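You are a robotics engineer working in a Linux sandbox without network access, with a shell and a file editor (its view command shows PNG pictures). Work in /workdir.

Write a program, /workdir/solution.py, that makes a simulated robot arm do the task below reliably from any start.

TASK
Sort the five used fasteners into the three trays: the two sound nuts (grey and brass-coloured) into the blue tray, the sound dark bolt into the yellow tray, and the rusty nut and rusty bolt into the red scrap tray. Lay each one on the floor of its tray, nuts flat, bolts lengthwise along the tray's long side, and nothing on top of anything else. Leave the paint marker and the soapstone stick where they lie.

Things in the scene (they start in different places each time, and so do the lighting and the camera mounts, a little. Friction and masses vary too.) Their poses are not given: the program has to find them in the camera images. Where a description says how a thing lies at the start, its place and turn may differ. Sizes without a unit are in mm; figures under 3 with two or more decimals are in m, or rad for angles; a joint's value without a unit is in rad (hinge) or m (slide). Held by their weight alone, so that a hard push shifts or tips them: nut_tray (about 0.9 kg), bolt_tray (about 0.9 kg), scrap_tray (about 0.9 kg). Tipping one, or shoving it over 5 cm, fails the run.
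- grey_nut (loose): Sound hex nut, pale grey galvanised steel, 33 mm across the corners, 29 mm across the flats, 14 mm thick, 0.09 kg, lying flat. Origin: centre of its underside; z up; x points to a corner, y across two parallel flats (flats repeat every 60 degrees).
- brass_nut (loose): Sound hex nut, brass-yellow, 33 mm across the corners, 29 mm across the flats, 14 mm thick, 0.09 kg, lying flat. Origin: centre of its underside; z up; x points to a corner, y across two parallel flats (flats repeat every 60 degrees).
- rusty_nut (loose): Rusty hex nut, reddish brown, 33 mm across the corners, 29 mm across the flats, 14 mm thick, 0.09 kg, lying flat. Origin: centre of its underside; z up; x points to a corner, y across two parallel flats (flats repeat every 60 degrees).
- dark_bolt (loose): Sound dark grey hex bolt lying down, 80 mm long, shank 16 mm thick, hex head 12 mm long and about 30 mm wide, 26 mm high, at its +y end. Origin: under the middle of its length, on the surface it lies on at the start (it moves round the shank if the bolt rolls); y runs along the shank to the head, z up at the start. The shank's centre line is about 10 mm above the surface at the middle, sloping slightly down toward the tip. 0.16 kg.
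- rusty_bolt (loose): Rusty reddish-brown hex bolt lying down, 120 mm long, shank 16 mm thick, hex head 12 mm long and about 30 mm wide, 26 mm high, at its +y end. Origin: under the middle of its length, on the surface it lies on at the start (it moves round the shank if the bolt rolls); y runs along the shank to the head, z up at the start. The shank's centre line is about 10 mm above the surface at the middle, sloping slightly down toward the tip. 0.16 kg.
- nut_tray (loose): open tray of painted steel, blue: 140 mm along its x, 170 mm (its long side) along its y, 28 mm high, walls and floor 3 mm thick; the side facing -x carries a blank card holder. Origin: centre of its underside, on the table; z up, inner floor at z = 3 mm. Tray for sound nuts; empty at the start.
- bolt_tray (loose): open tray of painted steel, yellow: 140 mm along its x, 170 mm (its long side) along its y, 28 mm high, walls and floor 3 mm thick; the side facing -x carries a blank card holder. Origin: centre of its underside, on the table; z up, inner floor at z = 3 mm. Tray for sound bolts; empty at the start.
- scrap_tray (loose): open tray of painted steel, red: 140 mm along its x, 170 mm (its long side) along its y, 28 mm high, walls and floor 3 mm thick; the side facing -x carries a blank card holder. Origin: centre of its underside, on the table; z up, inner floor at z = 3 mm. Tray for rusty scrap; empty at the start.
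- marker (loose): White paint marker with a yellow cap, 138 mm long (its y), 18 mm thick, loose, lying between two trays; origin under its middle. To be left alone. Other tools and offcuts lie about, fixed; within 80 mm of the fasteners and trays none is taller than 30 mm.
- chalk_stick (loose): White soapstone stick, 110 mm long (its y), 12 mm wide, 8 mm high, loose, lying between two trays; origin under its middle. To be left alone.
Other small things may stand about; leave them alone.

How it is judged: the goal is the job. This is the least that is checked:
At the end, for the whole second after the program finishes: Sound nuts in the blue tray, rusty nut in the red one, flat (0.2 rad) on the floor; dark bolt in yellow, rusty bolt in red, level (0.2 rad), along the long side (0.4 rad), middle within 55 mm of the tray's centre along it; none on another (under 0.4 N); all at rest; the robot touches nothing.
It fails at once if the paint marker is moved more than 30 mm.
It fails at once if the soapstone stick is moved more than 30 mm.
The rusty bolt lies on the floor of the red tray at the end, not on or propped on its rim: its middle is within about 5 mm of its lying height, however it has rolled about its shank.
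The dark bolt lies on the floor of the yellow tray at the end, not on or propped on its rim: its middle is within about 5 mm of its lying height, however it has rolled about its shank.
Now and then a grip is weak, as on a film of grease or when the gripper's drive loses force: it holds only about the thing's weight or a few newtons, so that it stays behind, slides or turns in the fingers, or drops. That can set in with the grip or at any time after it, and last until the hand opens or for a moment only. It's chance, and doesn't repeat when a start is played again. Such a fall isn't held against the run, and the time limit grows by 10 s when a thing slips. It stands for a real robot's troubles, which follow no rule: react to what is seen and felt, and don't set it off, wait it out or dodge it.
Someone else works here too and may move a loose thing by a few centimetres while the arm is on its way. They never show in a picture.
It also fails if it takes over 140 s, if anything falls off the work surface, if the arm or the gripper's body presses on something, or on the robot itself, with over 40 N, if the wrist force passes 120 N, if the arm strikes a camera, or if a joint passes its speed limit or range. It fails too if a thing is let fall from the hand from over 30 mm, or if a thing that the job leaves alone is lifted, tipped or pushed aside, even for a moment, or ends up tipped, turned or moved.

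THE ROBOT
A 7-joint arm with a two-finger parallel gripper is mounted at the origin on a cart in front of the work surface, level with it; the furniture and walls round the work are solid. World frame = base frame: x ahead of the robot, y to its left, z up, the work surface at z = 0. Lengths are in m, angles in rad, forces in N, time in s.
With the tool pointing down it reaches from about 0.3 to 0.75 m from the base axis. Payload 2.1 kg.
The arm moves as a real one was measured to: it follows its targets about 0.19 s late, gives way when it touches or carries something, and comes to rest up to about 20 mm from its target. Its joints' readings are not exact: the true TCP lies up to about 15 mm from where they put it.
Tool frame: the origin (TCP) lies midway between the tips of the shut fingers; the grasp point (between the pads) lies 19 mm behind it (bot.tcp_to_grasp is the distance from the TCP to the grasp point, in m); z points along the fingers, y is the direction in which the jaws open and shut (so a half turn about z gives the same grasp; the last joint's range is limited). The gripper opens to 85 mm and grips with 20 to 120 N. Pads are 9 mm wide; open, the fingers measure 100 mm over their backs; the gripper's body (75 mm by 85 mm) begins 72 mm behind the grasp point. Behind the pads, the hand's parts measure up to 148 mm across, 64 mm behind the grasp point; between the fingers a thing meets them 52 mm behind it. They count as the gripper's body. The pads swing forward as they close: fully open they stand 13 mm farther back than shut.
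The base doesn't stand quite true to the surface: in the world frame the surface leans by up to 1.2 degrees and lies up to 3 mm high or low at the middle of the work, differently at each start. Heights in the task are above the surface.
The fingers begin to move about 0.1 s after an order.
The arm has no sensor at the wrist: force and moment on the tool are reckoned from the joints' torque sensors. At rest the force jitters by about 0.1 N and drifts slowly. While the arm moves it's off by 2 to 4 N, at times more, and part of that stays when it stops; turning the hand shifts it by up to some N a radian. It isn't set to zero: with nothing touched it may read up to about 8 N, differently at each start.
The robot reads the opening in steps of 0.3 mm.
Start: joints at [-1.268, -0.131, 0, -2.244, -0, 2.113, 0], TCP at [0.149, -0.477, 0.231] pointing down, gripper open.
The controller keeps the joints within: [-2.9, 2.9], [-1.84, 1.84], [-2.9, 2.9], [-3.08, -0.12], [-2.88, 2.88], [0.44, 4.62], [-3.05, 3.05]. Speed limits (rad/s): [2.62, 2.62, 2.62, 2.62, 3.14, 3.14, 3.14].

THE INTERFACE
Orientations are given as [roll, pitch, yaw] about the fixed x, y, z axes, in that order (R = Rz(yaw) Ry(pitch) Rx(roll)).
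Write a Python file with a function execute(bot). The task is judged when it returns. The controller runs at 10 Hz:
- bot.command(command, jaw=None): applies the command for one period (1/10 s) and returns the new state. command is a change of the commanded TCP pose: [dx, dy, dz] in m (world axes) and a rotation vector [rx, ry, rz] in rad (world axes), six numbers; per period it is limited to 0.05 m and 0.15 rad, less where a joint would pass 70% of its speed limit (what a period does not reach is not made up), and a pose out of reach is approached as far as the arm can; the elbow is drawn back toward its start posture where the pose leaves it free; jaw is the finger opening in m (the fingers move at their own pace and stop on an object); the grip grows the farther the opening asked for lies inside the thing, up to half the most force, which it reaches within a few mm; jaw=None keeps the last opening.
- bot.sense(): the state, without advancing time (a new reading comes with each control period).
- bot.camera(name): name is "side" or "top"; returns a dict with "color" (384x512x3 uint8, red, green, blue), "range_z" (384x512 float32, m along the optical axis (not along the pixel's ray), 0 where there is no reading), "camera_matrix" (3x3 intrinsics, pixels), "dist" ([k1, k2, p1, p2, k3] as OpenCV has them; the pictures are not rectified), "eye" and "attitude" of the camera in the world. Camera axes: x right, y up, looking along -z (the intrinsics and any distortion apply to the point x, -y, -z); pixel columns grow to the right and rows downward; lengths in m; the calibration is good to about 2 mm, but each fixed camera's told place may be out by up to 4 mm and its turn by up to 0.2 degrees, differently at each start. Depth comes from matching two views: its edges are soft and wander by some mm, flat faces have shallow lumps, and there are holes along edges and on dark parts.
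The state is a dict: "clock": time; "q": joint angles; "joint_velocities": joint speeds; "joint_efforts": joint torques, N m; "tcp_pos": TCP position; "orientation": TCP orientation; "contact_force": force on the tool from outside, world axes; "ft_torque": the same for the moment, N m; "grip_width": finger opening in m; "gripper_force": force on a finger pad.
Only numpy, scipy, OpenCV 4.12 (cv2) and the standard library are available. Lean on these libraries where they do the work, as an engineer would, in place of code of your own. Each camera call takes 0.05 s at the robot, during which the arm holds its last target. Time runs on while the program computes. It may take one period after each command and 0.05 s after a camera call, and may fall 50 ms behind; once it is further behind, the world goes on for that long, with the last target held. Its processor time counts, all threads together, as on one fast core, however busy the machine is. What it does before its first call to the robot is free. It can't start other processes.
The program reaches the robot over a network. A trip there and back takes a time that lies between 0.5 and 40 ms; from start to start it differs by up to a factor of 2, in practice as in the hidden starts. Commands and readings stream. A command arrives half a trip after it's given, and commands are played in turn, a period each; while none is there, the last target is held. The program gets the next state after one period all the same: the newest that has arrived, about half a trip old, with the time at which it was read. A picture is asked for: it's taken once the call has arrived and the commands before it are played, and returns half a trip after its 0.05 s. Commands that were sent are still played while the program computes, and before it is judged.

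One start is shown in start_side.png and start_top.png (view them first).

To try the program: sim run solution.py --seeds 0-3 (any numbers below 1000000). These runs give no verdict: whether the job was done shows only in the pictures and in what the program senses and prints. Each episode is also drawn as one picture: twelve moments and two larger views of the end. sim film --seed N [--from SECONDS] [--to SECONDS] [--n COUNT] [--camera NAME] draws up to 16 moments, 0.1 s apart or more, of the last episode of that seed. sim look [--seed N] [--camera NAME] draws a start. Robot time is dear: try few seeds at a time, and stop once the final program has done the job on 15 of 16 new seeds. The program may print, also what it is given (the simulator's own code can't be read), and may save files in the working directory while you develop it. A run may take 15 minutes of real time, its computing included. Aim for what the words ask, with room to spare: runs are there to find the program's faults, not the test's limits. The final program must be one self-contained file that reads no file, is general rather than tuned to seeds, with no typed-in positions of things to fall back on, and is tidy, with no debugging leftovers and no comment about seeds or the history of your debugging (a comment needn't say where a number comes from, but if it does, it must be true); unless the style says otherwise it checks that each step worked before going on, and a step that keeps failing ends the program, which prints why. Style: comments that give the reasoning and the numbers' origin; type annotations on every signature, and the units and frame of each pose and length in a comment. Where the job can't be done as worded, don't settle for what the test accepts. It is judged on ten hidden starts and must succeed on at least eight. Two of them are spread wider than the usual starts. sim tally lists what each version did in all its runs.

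View /workdir/start_side.png

View /workdir/start_top.png

```bash
cd /workdir; ls -la; sim --help; sim run --help; sim film --help; sim look --help; nproc; python3 -c "import numpy, scipy, cv2; print(numpy.__version__, scipy.__version__, cv2.__version__)"; python3 -c "import matplotlib"
```

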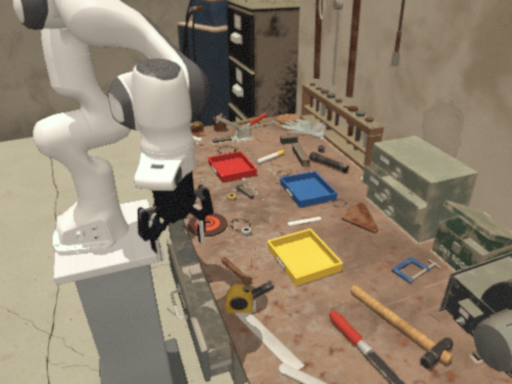

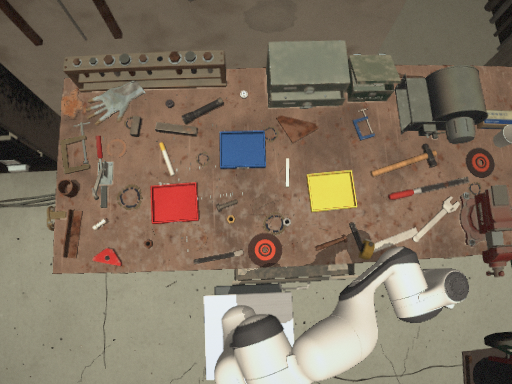

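```text
total 616
drwxr-xr-x  3 agent agent   4096 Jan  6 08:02 .
drwxr-xr-x 23 root  root    4096 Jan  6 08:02 ..
drwxr-xr-x  2 agent agent   4096 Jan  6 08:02 pics
-rw-r--r--  1 agent agent 301077 Jan  1  1970 start_side.png
-rw-r--r--  1 agent agent 312921 Jan  1  1970 start_top.png
usage: sim [-h] {run,look,film,tally} ...

positional arguments:
  {run,look,film,tally}

options:
  -h, --help            show this help message and exit
usage: sim run [-h] [--seeds SEEDS] [--film] program

positional arguments:
  program

options:
  -h, --help     show this help message and exit
  --seeds SEEDS
  --film
usage: sim film [-h] [--seed SEED] [--from START] [--to STOP] [--n N]
                [--camera CAMERA]

options:
  -h, --help       show this help message and exit
  --seed SEED
  --from START
  --to STOP
  --n N
  --camera CAMERA
usage: sim look [-h] [--seed SEED] [--camera CAMERA]

options:
  -h, --help       show this help message and exit
  --seed SEED
  --camera CAMERA
4
2.3.5 1.16.1 4.12.0
Traceback (most recent call last):
  File "<string>", line 1, in <module>
    import matplotlib
ModuleNotFoundError: No module named 'matplotlib'
```

```bash
cd /workdir; mkdir -p data; cat > grab.py <<'E'
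import numpy as np, pickle, time, os
def execute(bot):
    s=bot.sense(); print(s); print(bot.tcp_to_grasp, [a for a in dir(bot) if not a.startswith('_')])
    d={'s':s,'top':[bot.camera('top') for _ in range(4)],'side':[bot.camera('side') for _ in range(4)]}
    for n in('top','side'):
        print({k:v for k,v in d[n][0].items() if k not in('color','range_z')})
    i=len(os.listdir('/workdir/data'))
    pickle.dump(d,open(f'/workdir/data/g{i}.pkl','wb'))
E
sim run grab.py --seeds 0-1; ls data pics; sim tally
```

```text
seed 0: ran (2.02 s)
  peaks (forces smoothed over 0.04 s; joint_speed as a share of its limit): {'wrist_N': 0.07, 'joint_speed': 0.0}
  printed:
    {'clock': 0.0, 'q': array([-1.26802650e+00, -1.28231564e-01,  6.14892052e-05, -2.24594492e+00,
           -2.09575242e-08,  2.11239307e+00,  4.99289666e-05]), 'joint_velocities': array([-0.00063427, -0.0003429 , -0.00083496, -0.00052272,  0.00017517,
            0.00073351, -0.00022986]), 'joint_efforts': array([ -1.16852743, -28.28284637,  -1.2985067 ,  25.43393029,
             0.44982442,   3.1365244 ,   0.17406918]), 'tcp_pos': array([ 0.14872763, -0.47602156,  0.22882989]), 'orientation': array([ 3.14158451,  0.00532029, -1.26801548]), 'contact_force': array([ 1.61527064,  1.58839507, -2.56384495]), 'ft_torque': array([ 0.25909412, -0.14680213,  0.07024273]), 'gripper_force': 0.0, 'grip_width': 0.08539799999999999}
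    0.0187 ['Unreachable', 'camera', 'command', 'sense', 'tcp_to_grasp']
    {'camera_matrix': array([[416.00469505,   0.        , 248.55111099],
           [  0.        , 416.00469505, 190.89467665],
           [  0.        ,   0.        ,   1.        ]]), 'dist': array([-0.13897333,  0.        ,  0.        ,  0.        ,  0.        ]), 'eye': array([ 0.21545234, -0.00360607,  1.52661521]), 'attitude': array([ 0.21077643,  0.00986713, -1.57278945])}
    {'camera_matrix': array([[421.65818345,   0.        , 260.40358071],
           [  0.        , 421.65818345, 189.62545305],
           [  0.        ,   0.        ,   1.        ]]), 'dist': array([-0.08749028,  0.        ,  0.        ,  0.        ,  0.        ]), 'eye': array([ 0.05710727, -1.13539577,  0.75986957]), 'attitude': array([ 1.03457892,  0.02401493, -0.40424303])}
seed 1: ran (2.0 s)
  peaks (forces smoothed over 0.04 s; joint_speed as a share of its limit): {'wrist_N': 0.04, 'joint_speed': 0.0}
  printed:
    {'clock': 0.0, 'q': array([-1.26799447e+00, -1.28226494e-01,  5.95303679e-06, -2.24599197e+00,
            9.07654354e-06,  2.11247466e+00, -1.33663587e-05]), 'joint_velocities': array([-5.84507385e-04, -3.37083537e-05,  8.49641938e-04,  6.47513922e-04,
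            5.64631995e-04,  2.53985808e-04,  1.18014560e-04]), 'joint_efforts': array([  0.92340434, -27.60306417,   0.84692316,  23.49152615,
             0.74089618,   2.37118377,   0.0768081 ]), 'tcp_pos': array([ 0.1487203 , -0.47602774,  0.2288129 ]), 'orientation': array([-3.14158559,  0.00529081, -1.26797988]), 'contact_force': array([-0.18233739, -2.59526123, -0.69028849]), 'ft_torque': array([-0.00427987, -0.00887199, -0.01456803]), 'gripper_force': 0.0, 'grip_width': 0.08539799999999999}
    0.0187 ['Unreachable', 'camera', 'command', 'sense', 'tcp_to_grasp']
    {'camera_matrix': array([[416.00469505,   0.        , 248.55111099],
           [  0.        , 416.00469505, 190.89467665],
           [  0.        ,   0.        ,   1.        ]]), 'dist': array([-0.13897333,  0.        ,  0.        ,  0.        ,  0.        ]), 'eye': array([0.24239934, 0.00360958, 1.52556477]), 'attitude': array([ 0.17333417, -0.00452231, -1.58978712])}
    {'camera_matrix': array([[421.65818345,   0.        , 260.40358071],
           [  0.        , 421.65818345, 189.62545305],
           [  0.        ,   0.        ,   1.        ]]), 'dist': array([-0.08749028,  0.        ,  0.        ,  0.        ,  0.        ]), 'eye': array([ 0.08757474, -1.12079522,  0.80095772]), 'attitude': array([ 0.98639735,  0.02383369, -0.38951139])}
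2 run
data:
g0.pkl
g1.pkl

pics:
version 1, grab.py: 2 runs, on seeds 0-1; peak wrist force 0 N, highest fall 0 mm, largest shift of a thing to be left alone 0 mm
The program as it stands hasn't run.
```

```bash
cd /workdir; sim run grab.py --seeds 2-11 | grep -E "seed|eye"; cat > ortho.py <<'E'
import numpy as np, cv2, pickle, sys
from scipy.spatial.transform import Rotation as Ro
def proj(c,P):
    R=Ro.from_euler('xyz',c['attitude']).as_matrix()
    p=(P-c['eye'])@R
    x=p[...,0]/-p[...,2]; y=p[...,1]/p[...,2]
    f=1+c['dist'][0]*(x*x+y*y);K=c['camera_matrix']
    return K[0,0]*x*f+K[0,2],K[1,1]*y*f+K[1,2]
def cloud(c,D):
    v,u=np.mgrid[:384,:512]
    n=cv2.undistortPoints(np.stack([u,v],-1).reshape(-1,1,2).astype(float),c['camera_matrix'],c['dist']).reshape(384,512,2)
    R=Ro.from_euler('xyz',c['attitude']).as_matrix()
    return (np.stack([n[...,0],-n[...,1],-np.ones((384,512))],-1)*D[...,None])@R.T+c['eye']
def avg(L):
    C=np.mean([c['color'] for c in L],0); D=np.array([c['range_z'] for c in L]); n=(D>0).sum(0)
    return C.astype(np.float32),D.sum(0)/np.maximum(n,1)
if __name__=='__main__':
  for i in sys.argv[1:]:
    d=pickle.load(open(f'data/g{i}.pkl','rb'))
    r=.001
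    X,Y=np.meshgrid(np.arange(.8,.25,-r),np.arange(.48,-.48,-r),indexing='ij')
    out=[]
    for n in('top','side'):
        c=d[n][0];C,D=avg(d[n]);Z=cloud(c,D)[...,2].astype(np.float32)
        u,v=proj(c,np.stack([X,Y,0*X+.005],-1));u=u.astype('f');v=v.astype('f')
        o=cv2.remap(C,u,v,cv2.INTER_CUBIC).clip(0,255).astype('u1')[...,::-1]
        z=cv2.remap(Z,u,v,cv2.INTER_NEAREST)
        zz=cv2.applyColorMap(((z+.01)/.04*255).clip(0,255).astype('u1'),cv2.COLORMAP_TURBO); zz[z>.5]=0
        out.append(np.hstack([o,zz]))
    cv2.imwrite(f'pics/o{i}.png',np.vstack(out))
E
python3 ortho.py 0 1 2 3 4 5 6 7 8 9 10 11
```

View /workdir/pics/o0.png

```text
seed 2: ran (2.02 s)
           [  0.        ,   0.        ,   1.        ]]), 'dist': array([-0.13897333,  0.        ,  0.        ,  0.        ,  0.        ]), 'eye': array([ 0.19624854, -0.0260876 ,  1.5455795 ]), 'attitude': array([ 0.20908161,  0.02125278, -1.59553237])}
           [  0.        ,   0.        ,   1.        ]]), 'dist': array([-0.08749028,  0.        ,  0.        ,  0.        ,  0.        ]), 'eye': array([ 0.07615635, -1.13875179,  0.76941992]), 'attitude': array([ 1.04416898,  0.0185754 , -0.38980372])}
seed 3: ran (1.91 s)
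           [  0.        ,   0.        ,   1.        ]]), 'dist': array([-0.13897333,  0.        ,  0.        ,  0.        ,  0.        ]), 'eye': array([ 0.18662741, -0.01403685,  1.53400625]), 'attitude': array([ 0.21552474,  0.01147757, -1.58297487])}
           [  0.        ,   0.        ,   1.        ]]), 'dist': array([-0.08749028,  0.        ,  0.        ,  0.        ,  0.        ]), 'eye': array([ 0.04113686, -1.13576014,  0.76529704]), 'attitude': array([ 1.02913873, -0.04117375, -0.38008655])}
seed 4: ran (1.93 s)
           [  0.        ,   0.        ,   1.        ]]), 'dist': array([-0.13897333,  0.        ,  0.        ,  0.        ,  0.        ]), 'eye': array([0.23682369, 0.00580499, 1.52473304]), 'attitude': array([ 2.00872336e-01,  1.48724162e-03, -1.63644494e+00])}
           [  0.        ,   0.        ,   1.        ]]), 'dist': array([-0.08749028,  0.        ,  0.        ,  0.        ,  0.        ]), 'eye': array([ 0.07288653, -1.11688754,  0.80529522]), 'attitude': array([ 1.00648992, -0.00945492, -0.39087717])}
seed 5: ran (1.91 s)
           [  0.        ,   0.        ,   1.        ]]), 'dist': array([-0.13897333,  0.        ,  0.        ,  0.        ,  0.        ]), 'eye': array([ 0.19332176, -0.02560668,  1.54685535]), 'attitude': array([ 0.21575801,  0.02070038, -1.60374371])}
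           [  0.        ,   0.        ,   1.        ]]), 'dist': array([-0.08749028,  0.        ,  0.        ,  0.        ,  0.        ]), 'eye': array([ 0.08670705, -1.14484794,  0.75709691]), 'attitude': array([ 1.04038505,  0.02474679, -0.36956681])}
seed 6: ran (2.02 s)
           [  0.        ,   0.        ,   1.        ]]), 'dist': array([-0.13897333,  0.        ,  0.        ,  0.        ,  0.        ]), 'eye': array([ 0.22351339, -0.02363132,  1.55398733]), 'attitude': array([ 0.18860245, -0.00162168, -1.51806036])}
           [  0.        ,   0.        ,   1.        ]]), 'dist': array([-0.08749028,  0.        ,  0.        ,  0.        ,  0.        ]), 'eye': array([ 0.07185372, -1.13657169,  0.79721365]), 'attitude': array([ 1.0160502 ,  0.01026389, -0.38210095])}
seed 7: ran (1.93 s)
           [  0.        ,   0.        ,   1.        ]]), 'dist': array([-0.13897333,  0.        ,  0.        ,  0.        ,  0.        ]), 'eye': array([ 0.20478606, -0.01270196,  1.51558101]), 'attitude': array([ 0.2054585 , -0.00411063, -1.58723414])}
           [  0.        ,   0.        ,   1.        ]]), 'dist': array([-0.08749028,  0.        ,  0.        ,  0.        ,  0.        ]), 'eye': array([ 0.05207975, -1.1592134 ,  0.7409823 ]), 'attitude': array([ 1.05701374, -0.02139669, -0.3724004 ])}
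seed 8: ran (1.96 s)
           [  0.        ,   0.        ,   1.        ]]), 'dist': array([-0.13897333,  0.        ,  0.        ,  0.        ,  0.        ]), 'eye': array([0.20236901, 0.01095246, 1.53962655]), 'attitude': array([ 0.21317472,  0.00435294, -1.65708947])}
           [  0.        ,   0.        ,   1.        ]]), 'dist': array([-0.08749028,  0.        ,  0.        ,  0.        ,  0.        ]), 'eye': array([ 0.09138274, -1.116351  ,  0.78978343]), 'attitude': array([ 0.99839804,  0.02129513, -0.40138938])}
seed 9: ran (2.02 s)
           [  0.        ,   0.        ,   1.        ]]), 'dist': array([-0.13897333,  0.        ,  0.        ,  0.        ,  0.        ]), 'eye': array([0.20986076, 0.00611803, 1.54727881]), 'attitude': array([ 0.20588149, -0.00929395, -1.50363318])}
           [  0.        ,   0.        ,   1.        ]]), 'dist': array([-0.08749028,  0.        ,  0.        ,  0.        ,  0.        ]), 'eye': array([ 0.08652804, -1.14164889,  0.79049199]), 'attitude': array([ 1.01815778, -0.00347925, -0.36881734])}
seed 10: ran (1.96 s)
           [  0.        ,   0.        ,   1.        ]]), 'dist': array([-0.13897333,  0.        ,  0.        ,  0.        ,  0.        ]), 'eye': array([ 0.22632847, -0.01332925,  1.55649426]), 'attitude': array([ 0.19071925,  0.01503156, -1.67833789])}
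           [  0.        ,   0.        ,   1.        ]]), 'dist': array([-0.08749028,  0.        ,  0.        ,  0.        ,  0.        ]), 'eye': array([ 0.08205138, -1.11416575,  0.76730656]), 'attitude': array([ 1.0285841 , -0.00728791, -0.36406681])}
seed 11: ran (2.02 s)
           [  0.        ,   0.        ,   1.        ]]), 'dist': array([-0.13897333,  0.        ,  0.        ,  0.        ,  0.        ]), 'eye': array([0.18296144, 0.00948595, 1.51257447]), 'attitude': array([ 0.23338554, -0.00932206, -1.55603651])}
           [  0.        ,   0.        ,   1.        ]]), 'dist': array([-0.08749028,  0.        ,  0.        ,  0.        ,  0.        ]), 'eye': array([ 0.0553925 , -1.12430375,  0.77347249]), 'attitude': array([ 1.03796176, -0.02405062, -0.37256087])}
```

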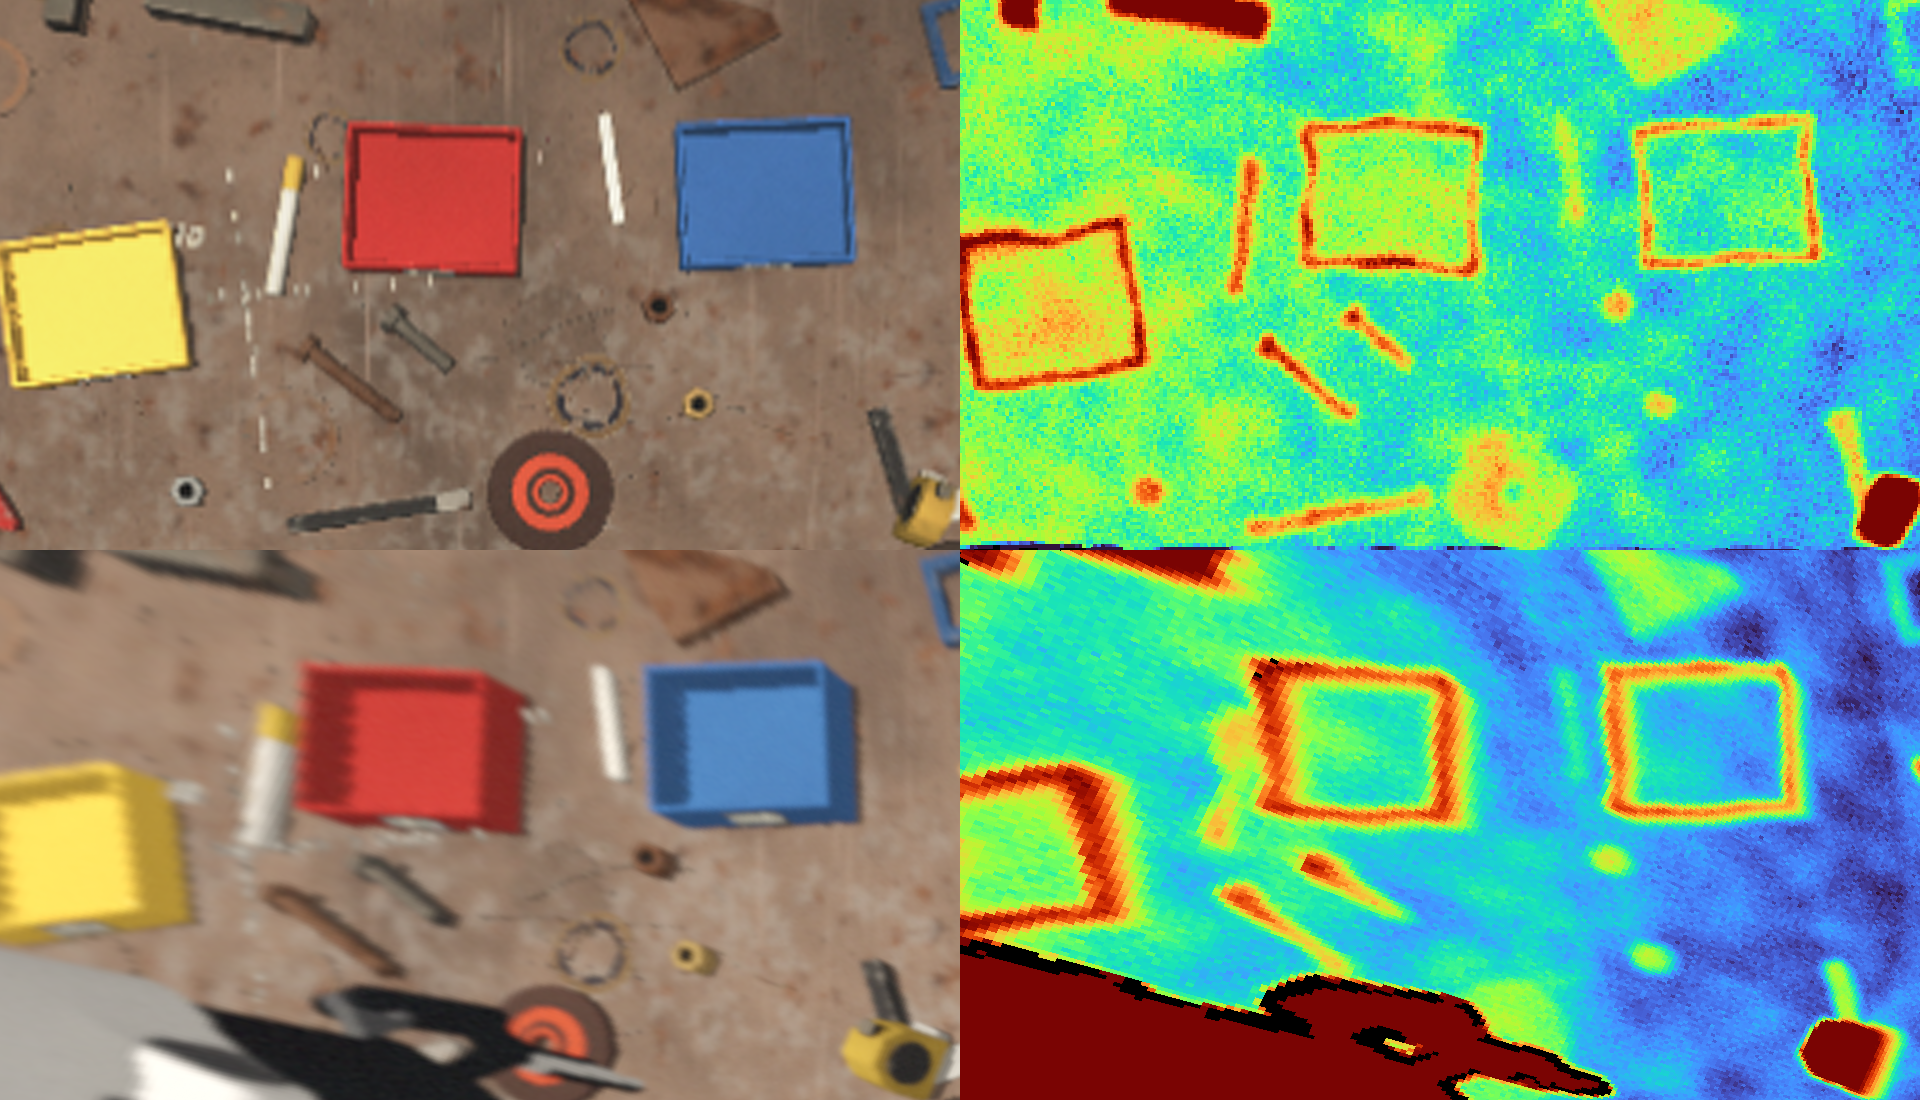

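```bash
cd /workdir; cat > o2.py <<'E'
from ortho import *
T=[]
for i in range(12):
    d=pickle.load(open(f'data/g{i}.pkl','rb'))
    r=.00125
    X,Y=np.meshgrid(np.arange(.8,.22,-r),np.arange(.6,-.6,-r),indexing='ij')
    c=d['top'][0];C,D=avg(d['top']);P=cloud(c,D)
    m=(D>0)&(P[...,0]>.3)&(P[...,0]<.75)&(abs(P[...,1])<.5)&(abs(P[...,2])<.03)
    Q=P[m];A=np.c_[Q[:,:2],np.ones(len(Q))];w=np.ones(len(Q),bool)
    for t in(.01,.005,.004,.003,.003):
        k=np.linalg.lstsq(A[w],Q[w,2],rcond=None)[0];w=abs(A@k-Q[:,2])<t
    print(i,k,k@[.5,0,1])
    Z=(P[...,2]-P[...,0]*k[0]-P[...,1]*k[1]-k[2]).astype('f')
    u,v=proj(c,np.stack([X,Y,0*X+.01],-1));u=u.astype('f');v=v.astype('f')
    o=cv2.remap(C,u,v,cv2.INTER_CUBIC).clip(0,255).astype('u1')[...,::-1]
    z=cv2.remap(Z,u,v,cv2.INTER_NEAREST)
    zz=cv2.applyColorMap(((z+.005)/.035*255).clip(0,255).astype('u1'),cv2.COLORMAP_TURBO); zz[z>.5]=0
    T.append(np.hstack([o,zz]))
for j in range(3): cv2.imwrite(f'pics/m{j}.png',np.vstack(T[4*j:4*j+4]))
E
python3 o2.py
```

View /workdir/pics/m0.png

View /workdir/pics/m1.png

View /workdir/pics/m2.png

```text
0 [0.00039744 0.01097047 0.00447593] 0.004674654601193918
1 [-0.01439711  0.00025727  0.00245858] -0.004739971474134996
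2 [ 0.01881774  0.00347842 -0.01113526] -0.0017263934107631194
3 [0.00449689 0.01610241 0.00123768] 0.003486119747809314
4 [-0.00936639 -0.00495607 -0.00176375] -0.006446945227529982
5 [-0.00091426  0.01699155 -0.00287215] -0.0033292747810041348
6 [-0.00963684  0.00109068  0.00642628] 0.0016078605900037976
7 [-0.01476901 -0.00716675  0.01042942] 0.003044915683271812
8 [ 0.01511058  0.01660597 -0.00265699] 0.0048983027678239244
9 [-0.00865831 -0.00146374  0.00060118] -0.003727974092446892
10 [-0.0122576   0.01038182  0.0024963 ] -0.0036325017301998
11 [ 0.00646197 -0.00805013 -0.01088765] -0.007656658934013407
```

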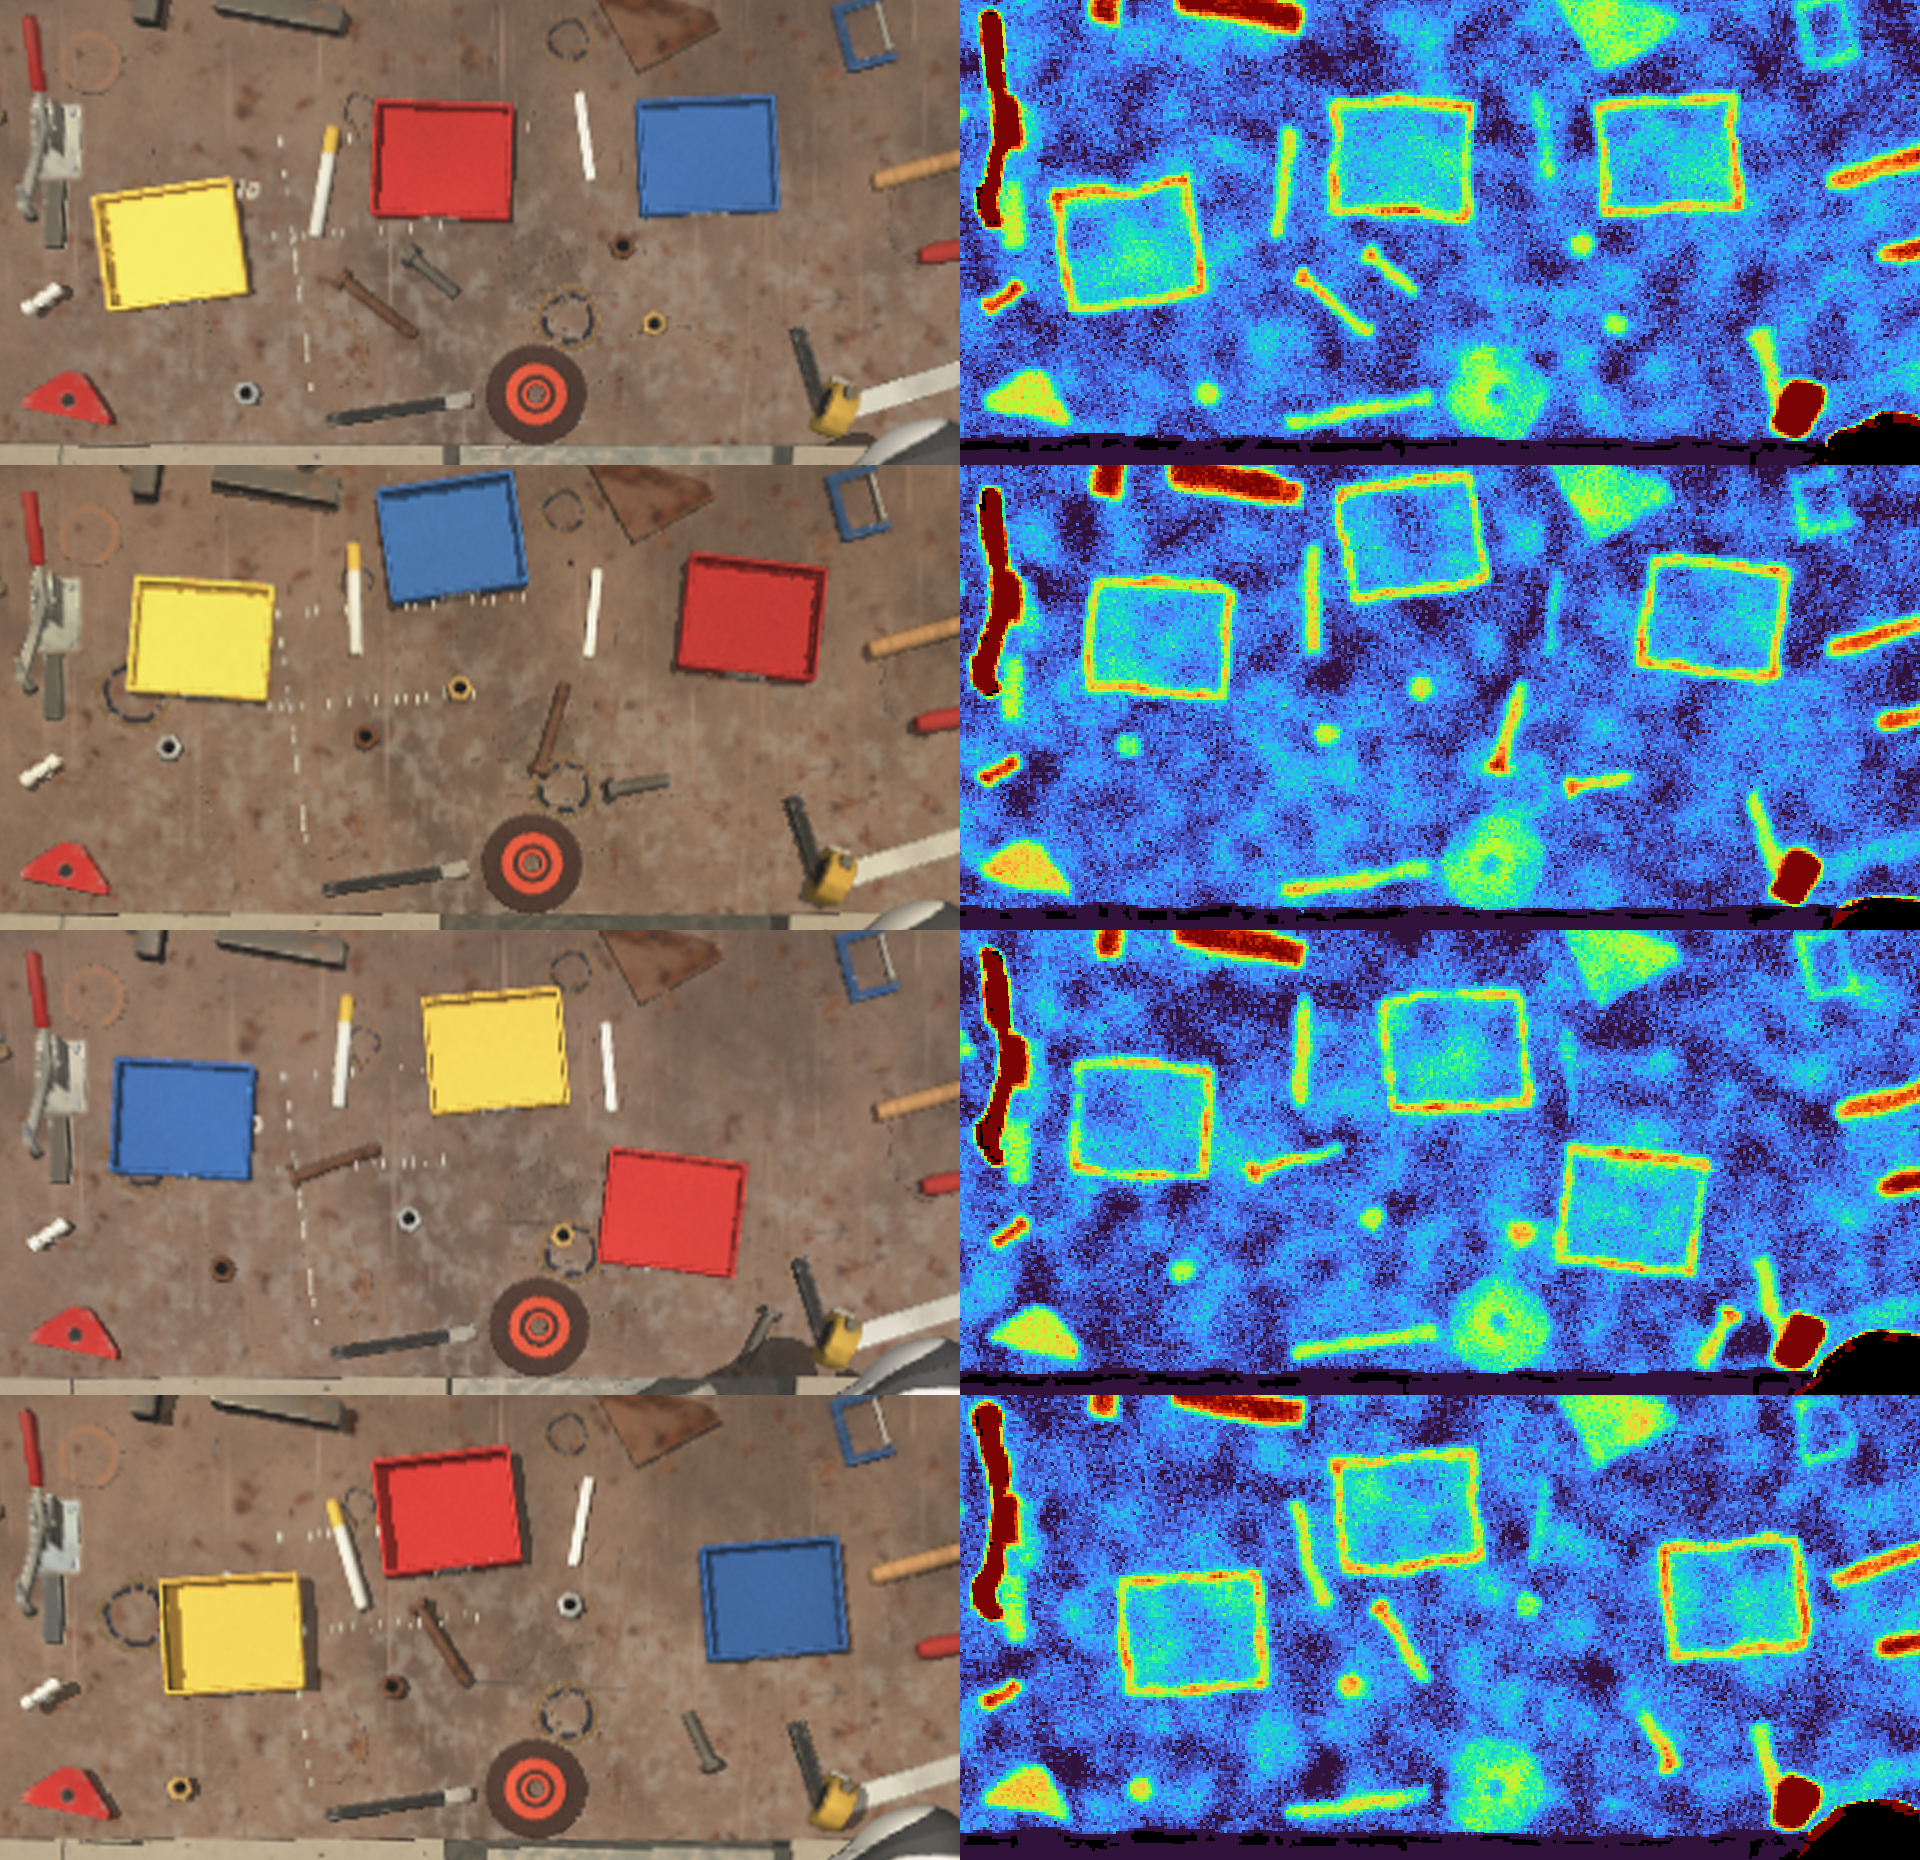

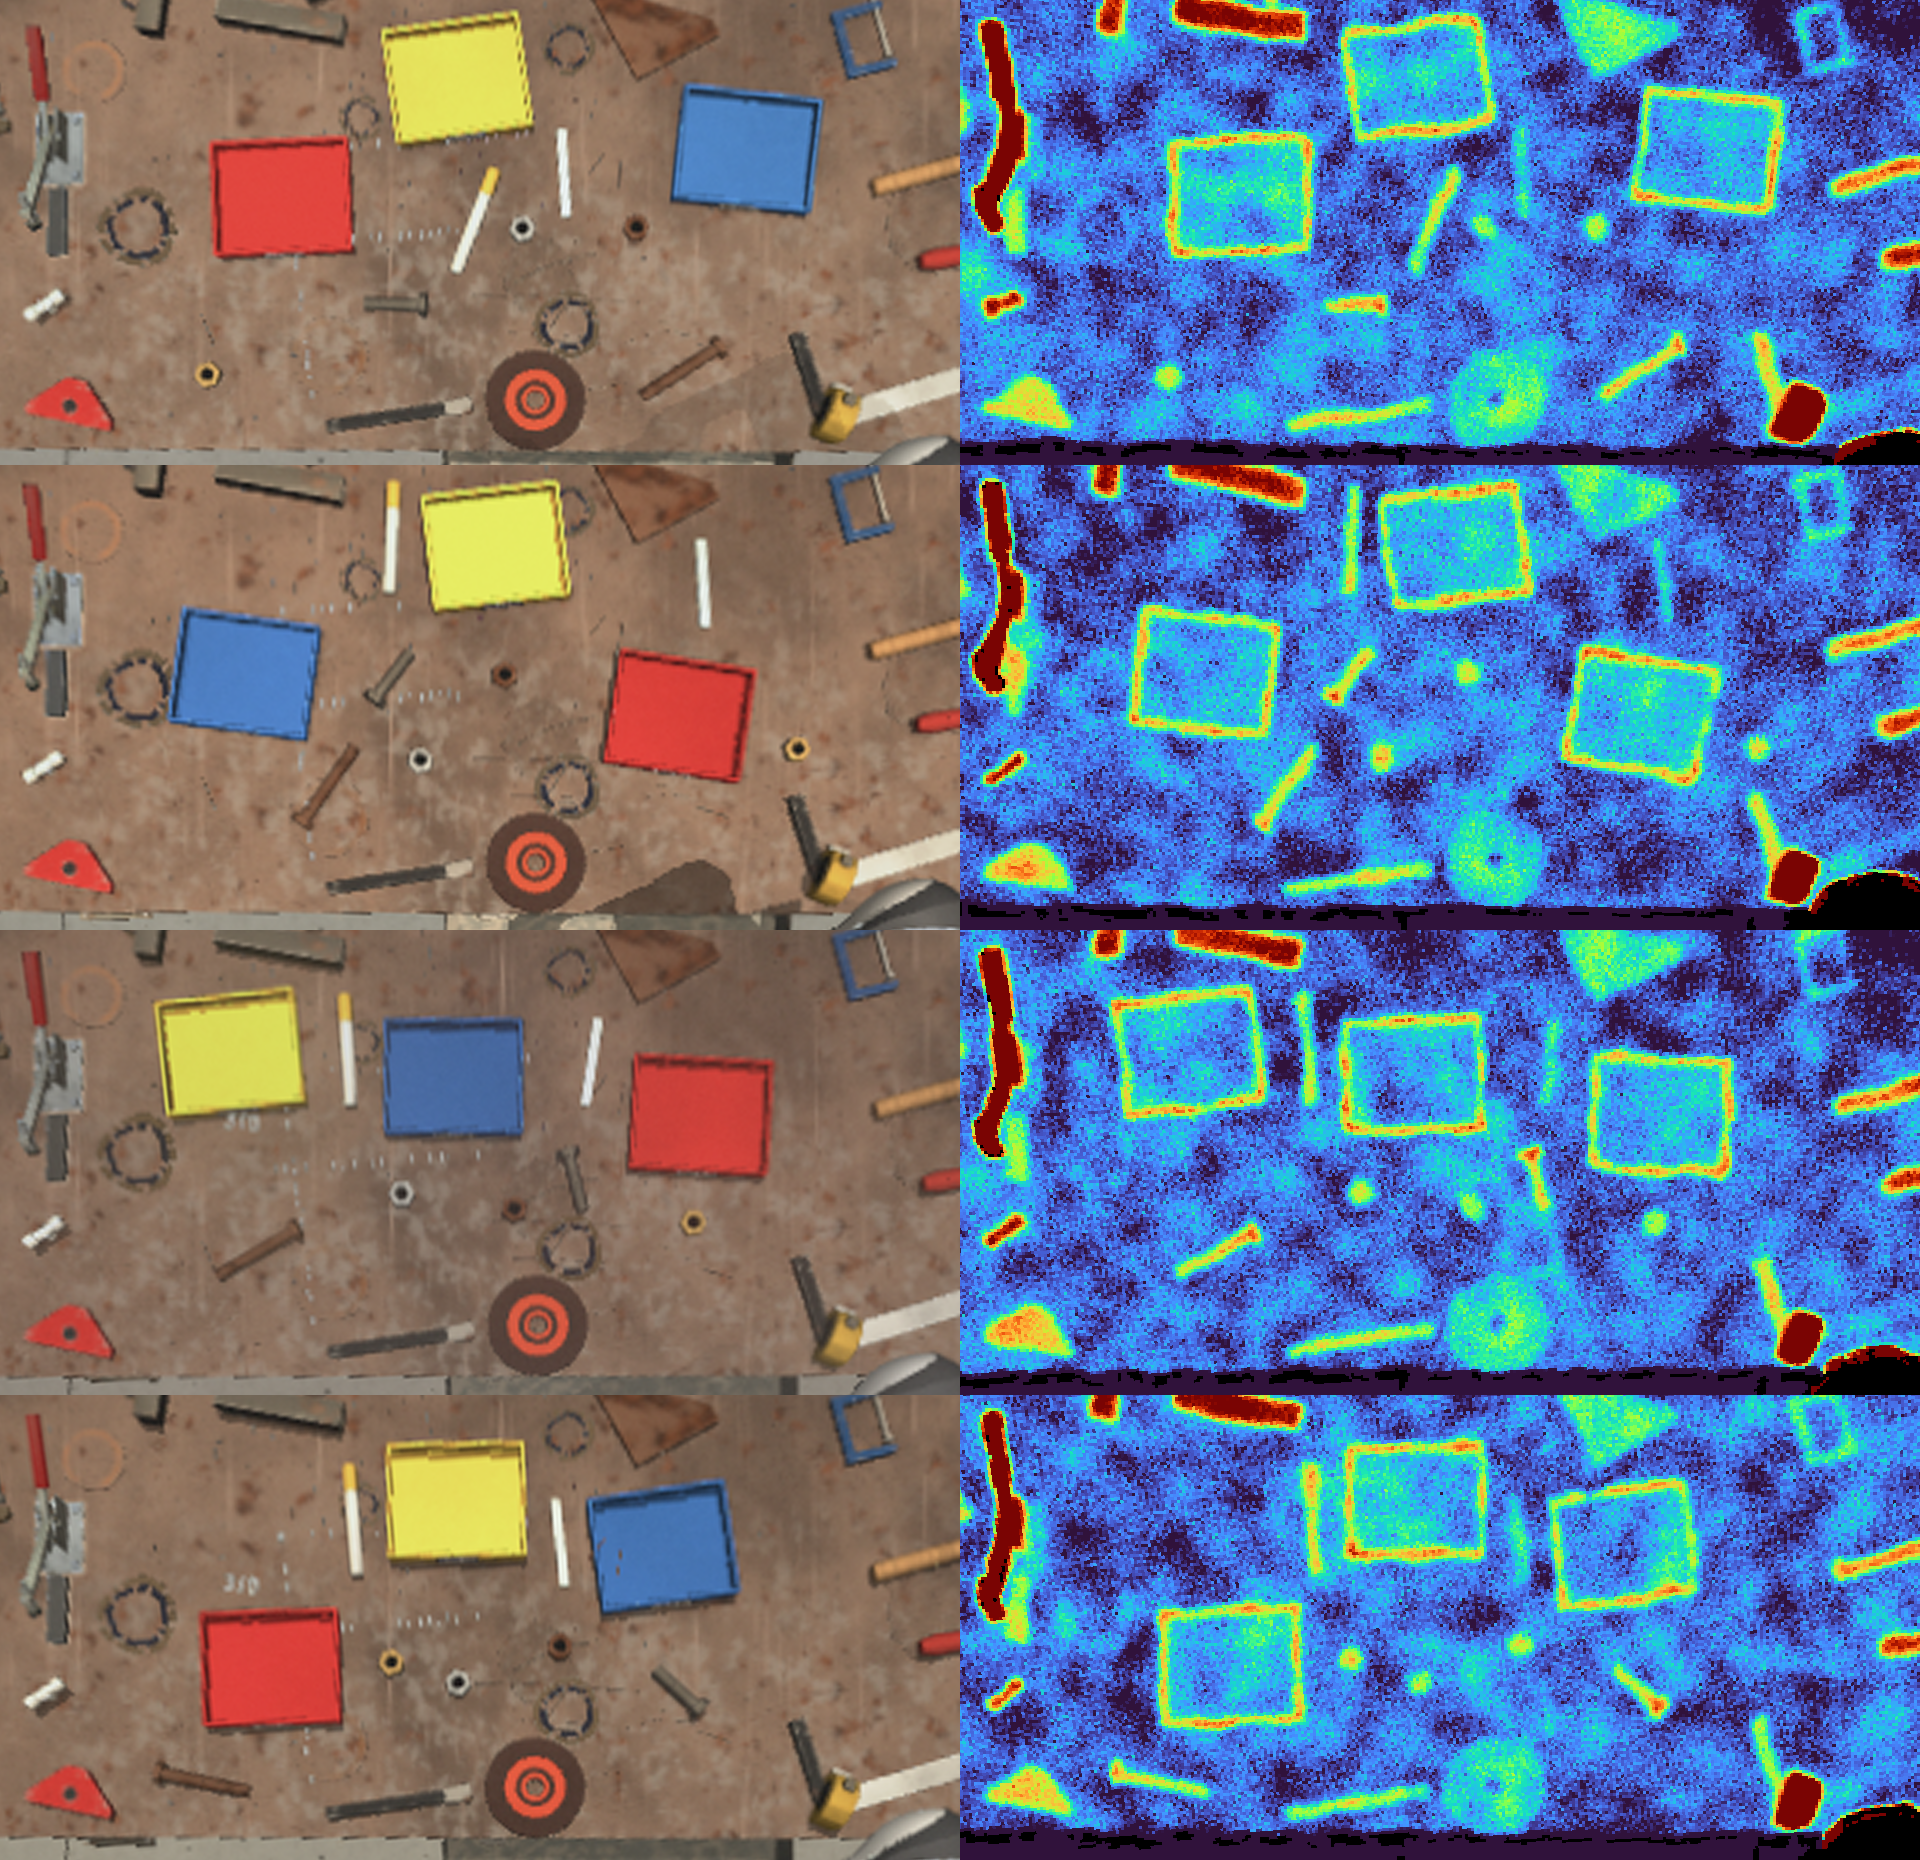

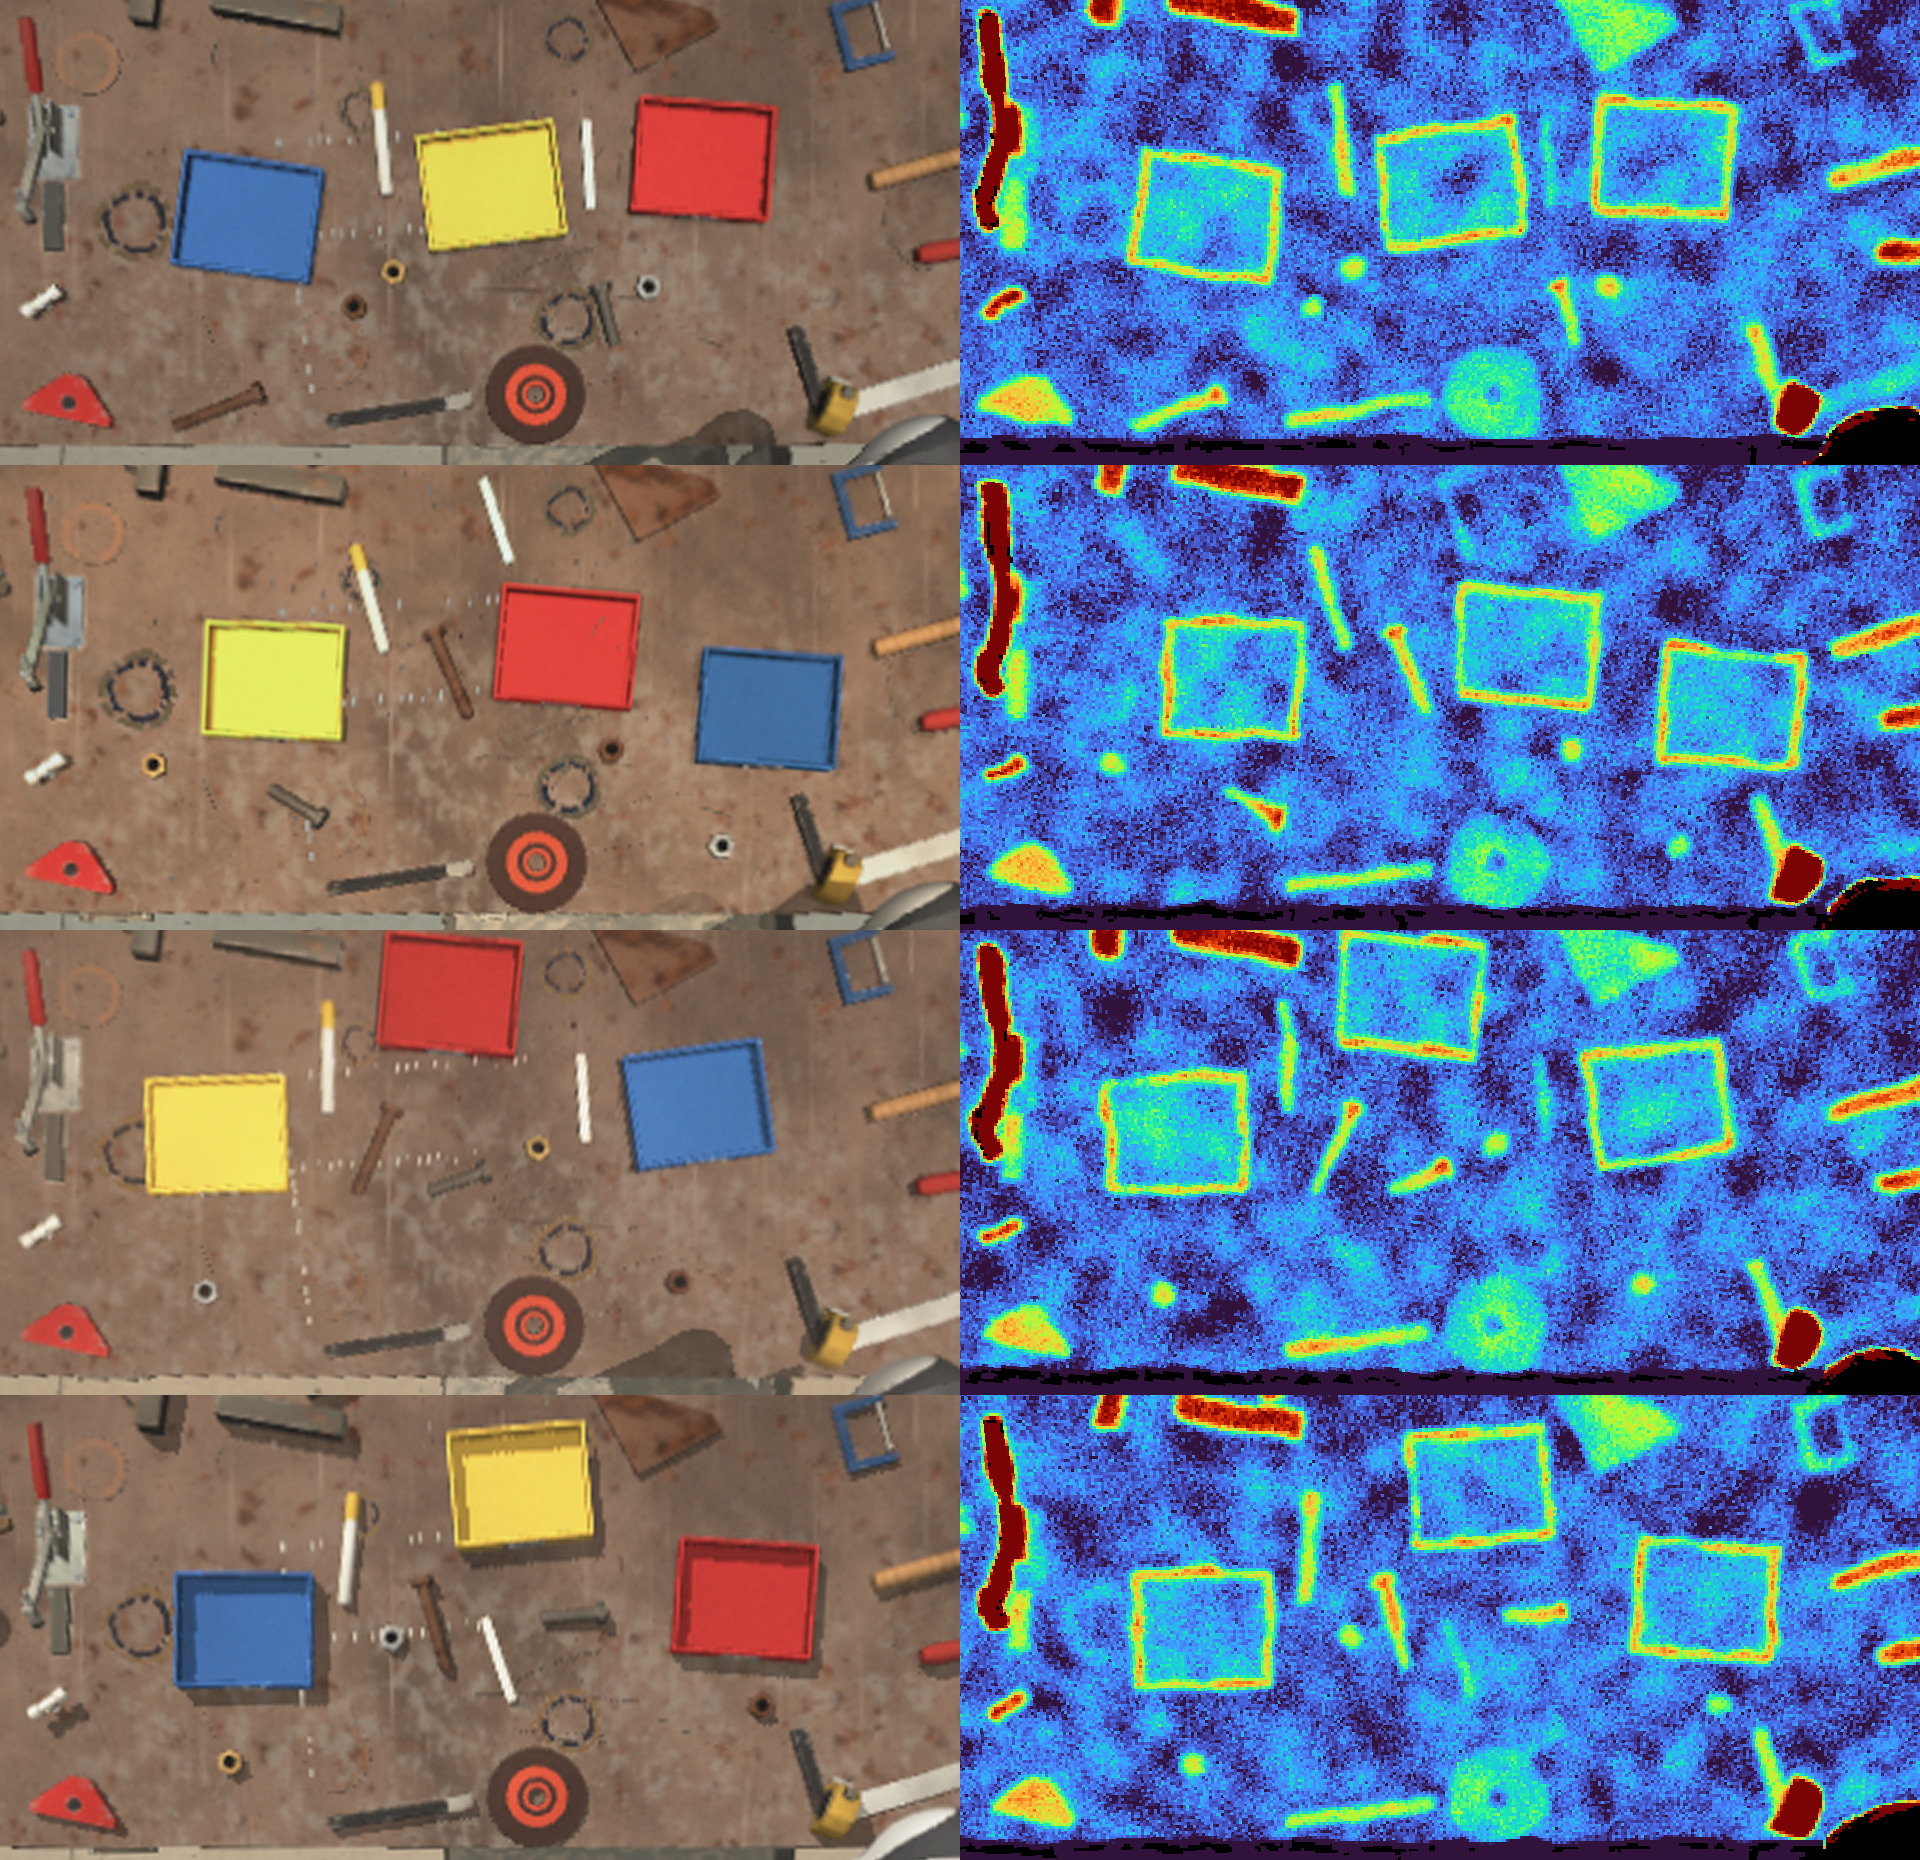

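```bash
cd /workdir; cat > exp1.py <<'E'
import numpy as np, pickle, os
from scipy.spatial.transform import Rotation as Ro
def execute(bot):
    s=bot.sense(); log=[];shots=[]
    T={'p':s['tcp_pos'].copy(),'R':Ro.from_euler('xyz',s['orientation'])}
    def step(p,R,jaw=None):
        s=bot.command(np.r_[p-T['p'],(R*T['R'].inv()).as_rotvec()],jaw);T['p']=p;T['R']=R
        log.append((p,R.as_quat(),s));return s
    def go(p,yaw,tilt=0,jaw=None,hold=8,v=.3):
        p=np.array(p,float);az=np.arctan2(p[1],p[0])
        R=Ro.from_rotvec(tilt*np.array([np.sin(az),-np.cos(az),0]))*Ro.from_euler('xyz',[np.pi,0,yaw])
        p0,R0=T['p'],T['R'];w=(R*R0.inv()).as_rotvec()
        n=int(max(np.linalg.norm(p-p0)/v*10,np.linalg.norm(w)/.09,3))+1
        for i in range(1,n+1):
            a=.5-.5*np.cos(np.pi*i/n);step(p0+a*(p-p0),Ro.from_rotvec(a*w)*R0,jaw)
        for i in range(hold):step(p,R)
    def shot():
        shots.append({'s':bot.sense(),'top':[bot.camera('top') for _ in range(2)],'side':[bot.camera('side') for _ in range(2)]})
    shot()
    go([.42,-.3,.12],-.6,0,jaw=0);shot()
    go([.42,-.3,.12],-.6,.6);shot()
    go([.5,0,.12],0,.6);shot()
    go([.5,0,.12],0,.6,jaw=.05);shot()
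    go([.42,.3,.12],.6,.6);shot()
    go([.42,.3,.12],.6,.6,jaw=0);shot()
    go([.42,.3,.10],.6,0,jaw=.05);shot()
    go([.42,.3,.10],-.9,0);shot()
    go([.42,0,.10],0,0);shot()
    go([.42,0,.10],1.5,0,jaw=.085);shot()
    # slow ramps to reveal the dead band
    for ax in range(3):
        for sg in(1,-1,-1,1):
            for i in range(10):
                step(T['p']+np.eye(3)[ax]*sg*.002,T['R'])
    go([.72,0,.10],0,0,jaw=.05);shot()
    go([.3,-.3,.10],-1.5,0);shot()
    pickle.dump((log,shots),open(f'/workdir/data/e1_{len(os.listdir("/workdir/data"))}.pkl','wb'))
E
sim run exp1.py --seeds 0; ls data pics
```

```text
seed 0: stopped at 39.93 s: the program stopped with an error, or used up its computing time (39.93 s)
  peaks (forces smoothed over 0.04 s; joint_speed as a share of its limit): {'wrist_N': 2.04, 'joint_speed': 0.68}
  printed:
    Traceback (most recent call last):
      File "/workdir/exp1.py", line 37, in execute
        pickle.dump((log,shots),open(f'/workdir/data/e1_{len(os.listdir("/workdir/data"))}.pkl','wb'))
        ~~~~~~~~~~~^^^^^^^^^^^^^^^^^^^^^^^^^^^^^^^^^^^^^^^^^^^^^^^^^^^^^^^^^^^^^^^^^^^^^^^^^^^^^^^^^^^
    OSError: [Errno 27] File too large
seed 0 drawn, picture: /workdir/pics/film_13_0.png
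1 run
data:
e1_12.pkl
g0.pkl
g1.pkl
g10.pkl
g11.pkl
g2.pkl
g3.pkl
g4.pkl
g5.pkl
g6.pkl
g7.pkl
g8.pkl
g9.pkl

pics:
film_13_0.png
m0.png
m1.png
m2.png
o0.png
o1.png
o10.png
o11.png
o2.png
o3.png
o4.png
o5.png
o6.png
o7.png
o8.png
o9.png
```

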